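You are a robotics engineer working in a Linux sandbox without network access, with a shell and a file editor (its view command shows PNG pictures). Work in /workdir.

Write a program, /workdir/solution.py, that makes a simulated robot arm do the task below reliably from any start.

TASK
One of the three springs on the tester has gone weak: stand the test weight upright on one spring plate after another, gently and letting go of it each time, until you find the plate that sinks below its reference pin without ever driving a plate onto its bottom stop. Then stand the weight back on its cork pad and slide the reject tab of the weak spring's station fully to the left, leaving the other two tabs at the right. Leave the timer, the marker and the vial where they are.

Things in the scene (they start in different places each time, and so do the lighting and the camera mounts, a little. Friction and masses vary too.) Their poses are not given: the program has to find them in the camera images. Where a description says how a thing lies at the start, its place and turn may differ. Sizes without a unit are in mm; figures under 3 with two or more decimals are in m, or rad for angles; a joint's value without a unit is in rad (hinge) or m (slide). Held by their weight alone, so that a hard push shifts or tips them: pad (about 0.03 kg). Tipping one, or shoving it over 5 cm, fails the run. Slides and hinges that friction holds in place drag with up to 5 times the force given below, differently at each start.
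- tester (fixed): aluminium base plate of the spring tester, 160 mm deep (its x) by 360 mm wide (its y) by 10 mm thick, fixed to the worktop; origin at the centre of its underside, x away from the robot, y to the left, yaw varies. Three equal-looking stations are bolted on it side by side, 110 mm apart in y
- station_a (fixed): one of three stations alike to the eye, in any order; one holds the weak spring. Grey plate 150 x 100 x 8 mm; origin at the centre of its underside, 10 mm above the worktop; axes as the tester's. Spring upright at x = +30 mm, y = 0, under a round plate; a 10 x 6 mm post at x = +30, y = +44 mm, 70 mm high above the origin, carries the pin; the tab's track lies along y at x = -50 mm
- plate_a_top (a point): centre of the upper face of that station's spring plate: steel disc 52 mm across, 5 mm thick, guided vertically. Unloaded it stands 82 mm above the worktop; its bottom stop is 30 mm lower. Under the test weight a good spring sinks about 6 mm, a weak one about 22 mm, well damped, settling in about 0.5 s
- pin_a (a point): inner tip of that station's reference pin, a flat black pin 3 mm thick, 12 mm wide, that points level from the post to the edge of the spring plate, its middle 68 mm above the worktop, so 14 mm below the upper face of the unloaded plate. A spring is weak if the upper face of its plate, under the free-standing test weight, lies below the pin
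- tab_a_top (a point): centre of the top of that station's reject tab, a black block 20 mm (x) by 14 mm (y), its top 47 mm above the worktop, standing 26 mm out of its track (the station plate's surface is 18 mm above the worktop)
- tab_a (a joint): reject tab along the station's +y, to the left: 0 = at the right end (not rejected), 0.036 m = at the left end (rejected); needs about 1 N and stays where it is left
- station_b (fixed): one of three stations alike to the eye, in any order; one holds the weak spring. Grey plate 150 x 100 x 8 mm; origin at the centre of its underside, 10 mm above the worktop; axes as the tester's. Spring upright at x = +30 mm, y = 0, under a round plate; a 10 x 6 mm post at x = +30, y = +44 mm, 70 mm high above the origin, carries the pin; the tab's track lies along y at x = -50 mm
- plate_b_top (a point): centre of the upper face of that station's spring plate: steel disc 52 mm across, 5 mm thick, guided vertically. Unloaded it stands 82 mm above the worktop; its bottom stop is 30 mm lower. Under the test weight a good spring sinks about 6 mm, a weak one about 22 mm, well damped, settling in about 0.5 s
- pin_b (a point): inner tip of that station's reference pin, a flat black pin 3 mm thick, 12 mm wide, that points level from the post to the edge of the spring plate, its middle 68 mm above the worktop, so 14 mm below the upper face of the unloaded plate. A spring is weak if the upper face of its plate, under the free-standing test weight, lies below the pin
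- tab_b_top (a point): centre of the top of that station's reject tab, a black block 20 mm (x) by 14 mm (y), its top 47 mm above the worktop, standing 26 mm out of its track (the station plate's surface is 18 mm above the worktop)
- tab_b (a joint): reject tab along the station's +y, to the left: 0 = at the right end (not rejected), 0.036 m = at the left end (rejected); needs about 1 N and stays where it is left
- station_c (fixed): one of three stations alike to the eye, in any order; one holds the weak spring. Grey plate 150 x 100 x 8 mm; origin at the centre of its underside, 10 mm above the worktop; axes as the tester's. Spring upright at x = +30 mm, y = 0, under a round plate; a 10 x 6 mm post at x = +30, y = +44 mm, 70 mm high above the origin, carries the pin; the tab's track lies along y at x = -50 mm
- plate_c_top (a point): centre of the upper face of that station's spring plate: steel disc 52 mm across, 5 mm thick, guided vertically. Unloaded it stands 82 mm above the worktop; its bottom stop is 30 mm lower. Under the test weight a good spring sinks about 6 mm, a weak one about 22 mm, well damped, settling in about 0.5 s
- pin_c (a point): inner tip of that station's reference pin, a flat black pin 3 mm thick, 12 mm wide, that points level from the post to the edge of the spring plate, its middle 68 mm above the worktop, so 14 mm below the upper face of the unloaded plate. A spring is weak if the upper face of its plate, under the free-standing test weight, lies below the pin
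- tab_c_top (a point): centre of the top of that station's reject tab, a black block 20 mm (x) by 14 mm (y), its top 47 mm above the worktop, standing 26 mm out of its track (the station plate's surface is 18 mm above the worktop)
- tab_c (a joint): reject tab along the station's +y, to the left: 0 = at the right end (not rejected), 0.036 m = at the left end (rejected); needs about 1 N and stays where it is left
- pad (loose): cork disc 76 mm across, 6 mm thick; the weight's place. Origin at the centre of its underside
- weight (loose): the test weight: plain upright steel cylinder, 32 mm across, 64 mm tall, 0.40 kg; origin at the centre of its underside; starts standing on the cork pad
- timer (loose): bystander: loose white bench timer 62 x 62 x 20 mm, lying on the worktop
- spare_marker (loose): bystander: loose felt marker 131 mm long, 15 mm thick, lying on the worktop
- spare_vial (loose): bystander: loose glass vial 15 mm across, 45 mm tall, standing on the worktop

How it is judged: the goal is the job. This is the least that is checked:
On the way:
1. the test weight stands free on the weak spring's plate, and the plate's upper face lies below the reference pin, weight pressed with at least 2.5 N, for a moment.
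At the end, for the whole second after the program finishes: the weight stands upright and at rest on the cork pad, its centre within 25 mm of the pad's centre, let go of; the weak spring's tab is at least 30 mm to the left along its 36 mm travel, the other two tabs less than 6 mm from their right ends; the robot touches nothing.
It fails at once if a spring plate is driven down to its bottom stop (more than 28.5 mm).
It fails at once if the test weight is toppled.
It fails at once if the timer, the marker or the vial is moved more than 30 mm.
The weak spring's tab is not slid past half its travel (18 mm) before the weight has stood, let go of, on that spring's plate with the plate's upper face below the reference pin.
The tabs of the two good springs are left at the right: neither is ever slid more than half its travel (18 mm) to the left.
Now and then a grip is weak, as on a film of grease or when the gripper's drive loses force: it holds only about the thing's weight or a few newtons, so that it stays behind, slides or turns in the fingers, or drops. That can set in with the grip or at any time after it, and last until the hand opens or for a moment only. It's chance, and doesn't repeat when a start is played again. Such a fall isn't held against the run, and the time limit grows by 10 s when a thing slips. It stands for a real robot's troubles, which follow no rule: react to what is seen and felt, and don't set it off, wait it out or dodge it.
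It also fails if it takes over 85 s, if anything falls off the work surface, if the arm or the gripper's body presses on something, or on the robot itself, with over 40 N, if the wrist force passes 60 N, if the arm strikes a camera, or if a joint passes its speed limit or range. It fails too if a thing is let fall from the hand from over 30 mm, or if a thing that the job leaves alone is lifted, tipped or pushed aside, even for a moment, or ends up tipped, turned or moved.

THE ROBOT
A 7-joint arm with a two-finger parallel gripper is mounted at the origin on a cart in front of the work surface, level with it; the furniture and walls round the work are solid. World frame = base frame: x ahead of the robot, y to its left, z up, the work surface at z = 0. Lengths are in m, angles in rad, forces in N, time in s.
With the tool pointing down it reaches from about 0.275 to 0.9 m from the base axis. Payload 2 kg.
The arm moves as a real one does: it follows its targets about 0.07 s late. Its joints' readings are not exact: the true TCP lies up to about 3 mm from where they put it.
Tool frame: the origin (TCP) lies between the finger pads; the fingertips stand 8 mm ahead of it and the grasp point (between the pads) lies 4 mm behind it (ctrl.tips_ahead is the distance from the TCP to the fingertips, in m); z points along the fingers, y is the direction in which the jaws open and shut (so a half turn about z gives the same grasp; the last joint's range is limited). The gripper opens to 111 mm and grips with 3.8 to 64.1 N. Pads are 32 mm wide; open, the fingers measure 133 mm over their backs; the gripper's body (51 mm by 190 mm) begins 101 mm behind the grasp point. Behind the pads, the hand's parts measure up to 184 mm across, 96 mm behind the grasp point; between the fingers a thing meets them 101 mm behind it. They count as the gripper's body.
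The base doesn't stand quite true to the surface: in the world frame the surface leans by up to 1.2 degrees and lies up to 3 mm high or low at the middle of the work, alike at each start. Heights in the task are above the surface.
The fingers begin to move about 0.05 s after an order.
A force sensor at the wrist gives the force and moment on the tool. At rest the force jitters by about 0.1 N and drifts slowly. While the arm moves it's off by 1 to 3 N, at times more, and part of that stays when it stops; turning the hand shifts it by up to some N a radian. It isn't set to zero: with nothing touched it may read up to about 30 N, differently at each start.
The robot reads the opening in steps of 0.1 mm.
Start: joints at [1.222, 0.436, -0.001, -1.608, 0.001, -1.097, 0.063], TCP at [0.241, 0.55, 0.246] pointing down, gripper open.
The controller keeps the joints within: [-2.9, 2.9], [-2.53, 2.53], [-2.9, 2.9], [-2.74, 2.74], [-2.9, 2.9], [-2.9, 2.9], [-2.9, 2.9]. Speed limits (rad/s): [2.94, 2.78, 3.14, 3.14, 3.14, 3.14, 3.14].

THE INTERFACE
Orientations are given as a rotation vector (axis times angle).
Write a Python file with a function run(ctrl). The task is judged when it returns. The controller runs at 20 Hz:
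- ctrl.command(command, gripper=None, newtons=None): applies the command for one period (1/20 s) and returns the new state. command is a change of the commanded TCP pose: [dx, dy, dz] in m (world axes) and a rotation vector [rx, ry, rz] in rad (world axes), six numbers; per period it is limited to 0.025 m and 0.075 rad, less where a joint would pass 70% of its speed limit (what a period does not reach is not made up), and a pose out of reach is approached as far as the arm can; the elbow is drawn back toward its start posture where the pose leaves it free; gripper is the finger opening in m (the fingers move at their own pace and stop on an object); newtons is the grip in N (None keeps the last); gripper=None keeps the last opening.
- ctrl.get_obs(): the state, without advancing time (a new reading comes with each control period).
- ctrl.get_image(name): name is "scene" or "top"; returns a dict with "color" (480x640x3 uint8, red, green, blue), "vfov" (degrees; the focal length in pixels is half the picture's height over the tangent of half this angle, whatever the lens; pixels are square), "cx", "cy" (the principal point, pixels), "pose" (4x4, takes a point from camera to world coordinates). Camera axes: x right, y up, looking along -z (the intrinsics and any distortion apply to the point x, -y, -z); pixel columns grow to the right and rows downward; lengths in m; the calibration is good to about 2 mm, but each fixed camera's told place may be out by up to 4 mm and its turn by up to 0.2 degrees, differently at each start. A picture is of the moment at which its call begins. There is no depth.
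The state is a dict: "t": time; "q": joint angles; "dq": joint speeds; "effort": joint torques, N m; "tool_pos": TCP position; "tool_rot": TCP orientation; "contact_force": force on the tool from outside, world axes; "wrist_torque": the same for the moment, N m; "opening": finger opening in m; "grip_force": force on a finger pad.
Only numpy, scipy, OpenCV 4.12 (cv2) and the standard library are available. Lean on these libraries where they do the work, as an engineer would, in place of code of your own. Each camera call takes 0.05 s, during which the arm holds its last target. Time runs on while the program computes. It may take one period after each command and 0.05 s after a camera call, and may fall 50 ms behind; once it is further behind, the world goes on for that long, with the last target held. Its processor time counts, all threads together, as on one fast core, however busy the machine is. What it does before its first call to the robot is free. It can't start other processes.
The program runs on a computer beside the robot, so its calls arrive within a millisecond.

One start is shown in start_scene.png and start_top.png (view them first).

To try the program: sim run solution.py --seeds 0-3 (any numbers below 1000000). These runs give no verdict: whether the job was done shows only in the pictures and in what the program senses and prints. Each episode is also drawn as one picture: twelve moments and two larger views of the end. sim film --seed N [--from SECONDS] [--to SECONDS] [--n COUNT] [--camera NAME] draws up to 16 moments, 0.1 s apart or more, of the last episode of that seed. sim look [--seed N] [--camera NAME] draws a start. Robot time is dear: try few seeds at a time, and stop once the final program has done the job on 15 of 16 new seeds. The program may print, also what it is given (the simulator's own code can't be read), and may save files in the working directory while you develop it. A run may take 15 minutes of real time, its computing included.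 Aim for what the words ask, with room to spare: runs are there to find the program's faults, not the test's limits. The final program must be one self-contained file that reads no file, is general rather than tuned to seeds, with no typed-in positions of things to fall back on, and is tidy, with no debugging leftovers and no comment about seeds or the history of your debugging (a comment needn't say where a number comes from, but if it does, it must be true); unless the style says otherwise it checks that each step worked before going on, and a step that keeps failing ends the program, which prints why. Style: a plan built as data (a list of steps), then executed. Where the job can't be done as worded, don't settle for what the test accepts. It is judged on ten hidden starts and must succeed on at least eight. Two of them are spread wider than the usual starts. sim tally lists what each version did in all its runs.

View /workdir/start_scene.png

View /workdir/start_top.png

```bash
cd /workdir; ls -la; sim --help; sim run --help; sim look --help; sim film --help; python3 -V; nproc
```

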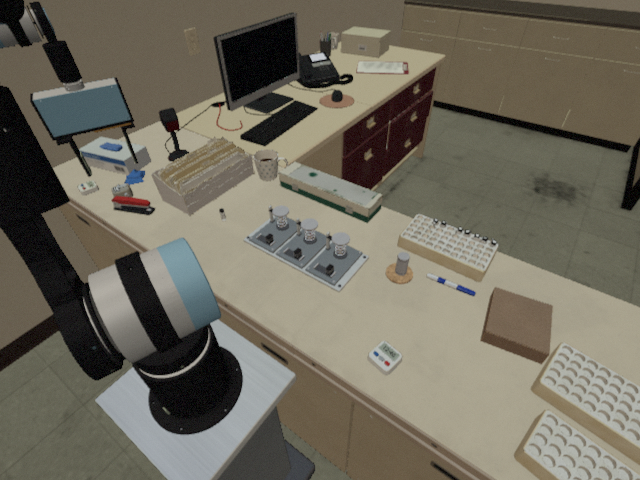

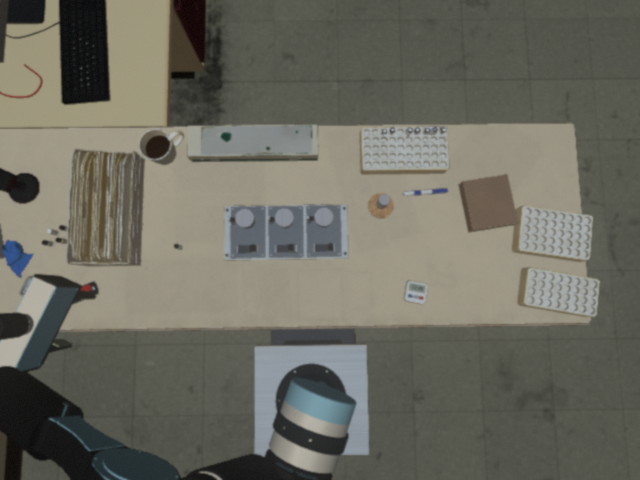

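```text
total 860
drwxr-xr-x  3 agent agent   4096 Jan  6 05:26 .
drwxr-xr-x 23 root  root    4096 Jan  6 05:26 ..
drwxr-xr-x  2 agent agent   4096 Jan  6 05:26 pics
-rw-r--r--  1 agent agent 502132 Jan  1  1970 start_scene.png
-rw-r--r--  1 agent agent 363067 Jan  1  1970 start_top.png
usage: sim [-h] {run,look,film,tally} ...

positional arguments:
  {run,look,film,tally}

options:
  -h, --help            show this help message and exit
usage: sim run [-h] [--seeds SEEDS] [--film] program

positional arguments:
  program

options:
  -h, --help     show this help message and exit
  --seeds SEEDS
  --film
usage: sim look [-h] [--seed SEED] [--camera CAMERA]

options:
  -h, --help       show this help message and exit
  --seed SEED
  --camera CAMERA
usage: sim film [-h] [--seed SEED] [--from START] [--to STOP] [--n N]
                [--camera CAMERA]

options:
  -h, --help       show this help message and exit
  --seed SEED
  --from START
  --to STOP
  --n N
  --camera CAMERA
Python 3.13.15
4
```

```bash
cd /workdir; mkdir -p d; cat > probe.py <<'E'
import numpy as np, pickle, time, os
def run(ctrl):
    out={}
    for n in ("top","scene"):
        out[n]=[ctrl.get_image(n) for _ in range(4)]
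        print(n,{k:v for k,v in out[n][0].items() if k!='color'})
    out['obs']=ctrl.get_obs(); print(out['obs'], ctrl.tips_ahead, [a for a in dir(ctrl) if a[0]!='_'])
    pickle.dump(out,open('d/p_%d.pkl'%(time.time_ns()),'wb'))
E
sim run probe.py --seeds 0-7 | cut -c1-400 | head -90; ls d pics
```

```text
seed 0: ran (1.7 s)
  peaks (forces smoothed over 0.04 s; joint_speed as a share of its limit): {'wrist_N': 0.03, 'joint_speed': 0.0}
  printed:
    top {'vfov': 52.85060822109865, 'cx': 320.23468650494283, 'cy': 235.31058385664963, 'pose': array([[ 0.00409937,  0.99028256, -0.13900955,  0.27141555],
           [-0.99989595,  0.00213659, -0.014266  , -0.02134667],
           [-0.01383036,  0.13905357,  0.99018828,  1.37997631],
           [ 0.        ,  0.        ,  0.        ,  1.        ]])}
    scene {'vfov': 67.13439170828546, 'cx': 317.7612148219264, 'cy': 243.0179108286449, 'pose': array([[ 0.60262152,  0.56938146, -0.55915298, -0.10930244],
           [-0.79737924,  0.40138504, -0.45063999, -0.46528404],
           [-0.03215042,  0.71742233,  0.69589622,  0.74397855],
           [ 0.        ,  0.        ,  0.        ,  1.        ]])}
    {'t': 0.4, 'q': array([ 1.22239388e+00,  4.36985136e-01, -1.13193316e-03, -1.60899299e+00,
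            7.18019274e-04, -1.09709107e+00,  6.30044353e-02]), 'dq': array([ 1.33159812e-05,  1.61493138e-04,  8.42532536e-04, -1.80615437e-04,
            8.31593808e-05, -5.29308589e-04, -4.66380251e-04]), 'effort': array([ 1.70103417e-01, -3.98530283e+01, -2.13380088e+00,  1.37138861e+01,
           -7.11215373e-01, -4.78667435e-02,  2.26207511e-03]), 'tool_pos': array([0.24044851, 0.54921678, 0.24575567]), 'tool_rot': array([ 2.62888118e+00,  1.71867175e+00, -2.00662967e-03]), 'contact_force': array([  7.05911757,  13.86952373, -23.04135138]), 'wrist_torque': array([ 0.32784678, -0.40079873, -0.14877296]), 'grip_force': 0.0, 'opening': 0.11114199999999999} 0.008 ['MotionError', 'c
seed 1: ran (1.7 s)
  peaks (forces smoothed over 0.04 s; joint_speed as a share of its limit): {'wrist_N': 0.03, 'joint_speed': 0.0}
  printed:
    top {'vfov': 52.85060822109865, 'cx': 320.23468650494283, 'cy': 235.31058385664963, 'pose': array([[-0.01927014,  0.99324592, -0.11441684,  0.27368391],
           [-0.99976148, -0.02031896, -0.00800732, -0.03274452],
           [-0.01027806,  0.11423525,  0.99340056,  1.37691176],
           [ 0.        ,  0.        ,  0.        ,  1.        ]])}
    scene {'vfov': 67.13439170828546, 'cx': 317.7612148219264, 'cy': 243.0179108286449, 'pose': array([[ 0.61091066,  0.55013127, -0.56933624, -0.09402633],
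           [-0.79161166,  0.4137439 , -0.44962981, -0.44755984],
           [-0.01179602,  0.72537685,  0.68825089,  0.74894282],
           [ 0.        ,  0.        ,  0.        ,  1.        ]])}
    {'t': 0.4, 'q': array([ 1.22239810e+00,  4.36985680e-01, -1.13173880e-03, -1.60899456e+00,
            7.24548909e-04, -1.09709152e+00,  6.29979600e-02]), 'dq': array([-0.00017039, -0.00066303,  0.00046978,  0.00029967,  0.00015379,
            0.0006354 ,  0.00041447]), 'effort': array([ 1.67818051e-01, -3.98597113e+01, -2.13399009e+00,  1.37085767e+01,
           -7.08623861e-01, -4.92205469e-02,  3.40052497e-03]), 'tool_pos': array([0.24044379, 0.54921743, 0.24575445]), 'tool_rot': array([ 2.62887706e+00,  1.71868385e+00, -2.01540728e-03]), 'contact_force': array([  2.26904508, -12.91250176,  -5.99585857]), 'wrist_torque': array([-0.13679759,  0.06000534, -0.17087214]), 'grip_force': 0.0, 'opening': 0.11114199999999999} 0.008 ['MotionError', 'c
seed 2: ran (1.7 s)
  peaks (forces smoothed over 0.04 s; joint_speed as a share of its limit): {'wrist_N': 0.03, 'joint_speed': 0.0}
  printed:
    top {'vfov': 52.85060822109865, 'cx': 320.23468650494283, 'cy': 235.31058385664963, 'pose': array([[-0.02883298,  0.99052113, -0.13430025,  0.25803717],
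           [-0.99933627, -0.03155699, -0.01819817, -0.03973742],
           [-0.02226378,  0.1336864 ,  0.99077357,  1.40334066],
           [ 0.        ,  0.        ,  0.        ,  1.        ]])}
    scene {'vfov': 67.13439170828546, 'cx': 317.7612148219264, 'cy': 243.0179108286449, 'pose': array([[ 0.61429903,  0.55302915, -0.56284586, -0.11339224],
           [-0.78904914,  0.42494019, -0.44365222, -0.46736433],
           [-0.00617678,  0.71664817,  0.69740752,  0.75449641],
           [ 0.        ,  0.        ,  0.        ,  1.        ]])}
    {'t': 0.4, 'q': array([ 1.22239928e+00,  4.36986137e-01, -1.12926763e-03, -1.60899027e+00,
            7.19723022e-04, -1.09709219e+00,  6.29981882e-02]), 'dq': array([ 0.00082799, -0.00049348, -0.00117038, -0.00032924, -0.00043354,
           -0.00044903,  0.00066708]), 'effort': array([ 1.67442778e-01, -3.98511360e+01, -2.12742383e+00,  1.37161401e+01,
           -7.09628454e-01, -4.91103008e-02,  7.79393137e-03]), 'tool_pos': array([0.24044407, 0.54922   , 0.24575587]), 'tool_rot': array([ 2.62887184e+00,  1.71869057e+00, -2.00835891e-03]), 'contact_force': array([ -0.40891643,  -5.16092443, -19.70320707]), 'wrist_torque': array([ 0.1903793 ,  0.25255116, -0.07224175]), 'grip_force': 0.0, 'opening': 0.11114199999999999} 0.008 ['MotionError', 'c
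seed 3: ran (1.7 s)
  peaks (forces smoothed over 0.04 s; joint_speed as a share of its limit): {'wrist_N': 0.03, 'joint_speed': 0.0}
  printed:
    top {'vfov': 52.85060822109865, 'cx': 320.23468650494283, 'cy': 235.31058385664963, 'pose': array([[-0.01243327,  0.99246676, -0.12188169,  0.27354898],
           [-0.9996957 , -0.01493487, -0.01963281, -0.04021413],
           [-0.0213052 ,  0.1216005 ,  0.99235045,  1.39876785],
           [ 0.        ,  0.        ,  0.        ,  1.        ]])}
    scene {'vfov': 67.13439170828546, 'cx': 317.7612148219264, 'cy': 243.0179108286449, 'pose': array([[ 0.64621739,  0.52160163, -0.55707704, -0.10451643],
           [-0.763069  ,  0.45248412, -0.4615017 , -0.45620771],
           [ 0.01134848,  0.72331865,  0.69042114,  0.75885021],
           [ 0.        ,  0.        ,  0.        ,  1.        ]])}
    {'t': 0.4, 'q': array([ 1.22239911e+00,  4.36983573e-01, -1.13278390e-03, -1.60899427e+00,
            7.19852050e-04, -1.09709747e+00,  6.29957853e-02]), 'dq': array([-0.00038559, -0.0004473 , -0.00024648,  0.00081842,  0.00069417,
            0.00056801, -0.00034099]), 'effort': array([ 1.65788266e-01, -3.98523071e+01, -2.13334369e+00,  1.37149110e+01,
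           -7.09716429e-01, -5.25289354e-02, -4.43964549e-04]), 'tool_pos': array([0.24044455, 0.54921529, 0.24575609]), 'tool_rot': array([ 2.62886842e+00,  1.71868643e+00, -2.01552101e-03]), 'contact_force': array([ 6.40078481, -0.23283129,  0.37302996]), 'wrist_torque': array([ 0.00663084, -0.07935905, -0.03252218]), 'grip_force': 0.0, 'opening': 0.11114199999999999} 0.008 ['MotionError', 'comm
seed 4: ran (1.7 s)
  peaks (forces smoothed over 0.04 s; joint_speed as a share of its limit): {'wrist_N': 0.03, 'joint_speed': 0.0}
  printed:
    top {'vfov': 52.85060822109865, 'cx': 320.23468650494283, 'cy': 235.31058385664963, 'pose': array([[-0.03087692,  0.98937614, -0.1420615 ,  0.2751743 ],
           [-0.99944526, -0.03233594, -0.00797274, -0.03321465],
           [-0.01248173,  0.14173652,  0.98982572,  1.37431378],
           [ 0.        ,  0.        ,  0.        ,  1.        ]])}
    scene {'vfov': 67.13439170828546, 'cx': 317.7612148219264, 'cy': 243.0179108286449, 'pose': array([[ 0.6041369 ,  0.56929463, -0.55760401, -0.09839889],
           [-0.79686533,  0.42726583, -0.42714114, -0.44429322],
           [-0.00492401,  0.70238703,  0.71177821,  0.76858383],
           [ 0.        ,  0.        ,  0.        ,  1.        ]])}
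    {'t': 0.4, 'q': array([ 1.22239868e+00,  4.36985218e-01, -1.13235036e-03, -1.60899298e+00,
            7.24946947e-04, -1.09709349e+00,  6.30034878e-02]), 'dq': array([ 0.00064135, -0.00018515,  0.00012602, -0.00032606, -0.00043866,
            0.000794  , -0.00015925]), 'effort': array([ 1.72610300e-01, -3.98496820e+01, -2.13544887e+00,  1.37083498e+01,
           -7.08313919e-01, -5.05804524e-02,  4.71926368e-03]), 'tool_pos': array([0.24044372, 0.54921761, 0.24575534]), 'tool_rot': array([ 2.62888204e+00,  1.71867646e+00, -2.01539108e-03]), 'contact_force': array([-15.892914  ,  -1.25375721,  -4.82062603]), 'wrist_torque': array([ 0.01840207,  0.4886576 , -0.18615251]), 'grip_force': 0.0, 'opening': 0.11114199999999999} 0.008 ['MotionError', 'c
seed 5: ran (1.7 s)
  peaks (forces smoothed over 0.04 s; joint_speed as a share of its limit): {'wrist_N': 0.03, 'joint_speed': 0.0}
  printed:
    top {'vfov': 52.85060822109865, 'cx': 320.23468650494283, 'cy': 235.31058385664963, 'pose': array([[-0.01878849,  0.98885594, -0.14768519,  0.24774268],
           [-0.99971373, -0.02076895, -0.01187926, -0.03377856],
           [-0.01481414,  0.14741971,  0.98896308,  1.40494999],
           [ 0.        ,  0.        ,  0.        ,  1.        ]])}
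    scene {'vfov': 67.13439170828546, 'cx': 317.7612148219264, 'cy': 243.0179108286449, 'pose': array([[ 0.59190565,  0.55163517, -0.58766176, -0.10526801],
           [-0.80578086,  0.38770923, -0.4476592 , -0.43857307],
           [-0.01910267,  0.73849861,  0.67398434,  0.74775068],
           [ 0.        ,  0.        ,  0.        ,  1.        ]])}
    {'t': 0.4, 'q': array([ 1.22239624e+00,  4.36987447e-01, -1.12758875e-03, -1.60899371e+00,
            7.25168920e-04, -1.09709495e+00,  6.30006803e-02]), 'dq': array([ 1.68257349e-04,  1.13227761e-04, -6.51458112e-04, -1.09427254e-04,
            5.54457907e-04, -9.76101163e-05, -7.65682647e-04]), 'effort': array([ 1.71275126e-01, -3.98496549e+01, -2.13124690e+00,  1.37129352e+01,
           -7.10717006e-01, -5.56935543e-02,  1.38168850e-03]), 'tool_pos': array([0.24044229, 0.54921751, 0.24575346]), 'tool_rot': array([ 2.62887737e+00,  1.71868200e+00, -2.02303365e-03]), 'contact_force': array([  3.33164094, -16.21091858,  -3.14722887]), 'wrist_torque': array([-0.978478  , -0.32486024,  0.67542112]), 'grip_force': 0.0, 'opening': 0.11114199999999999} 0.008 ['MotionError', 'c
d:
p_1799213265861302440.pkl
p_1799213266122526914.pkl
p_1799213266219422788.pkl
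p_1799213266564574468.pkl
p_1799213275045411002.pkl
p_1799213275368538513.pkl
p_1799213275605959309.pkl
p_1799213276060237622.pkl

pics:
```

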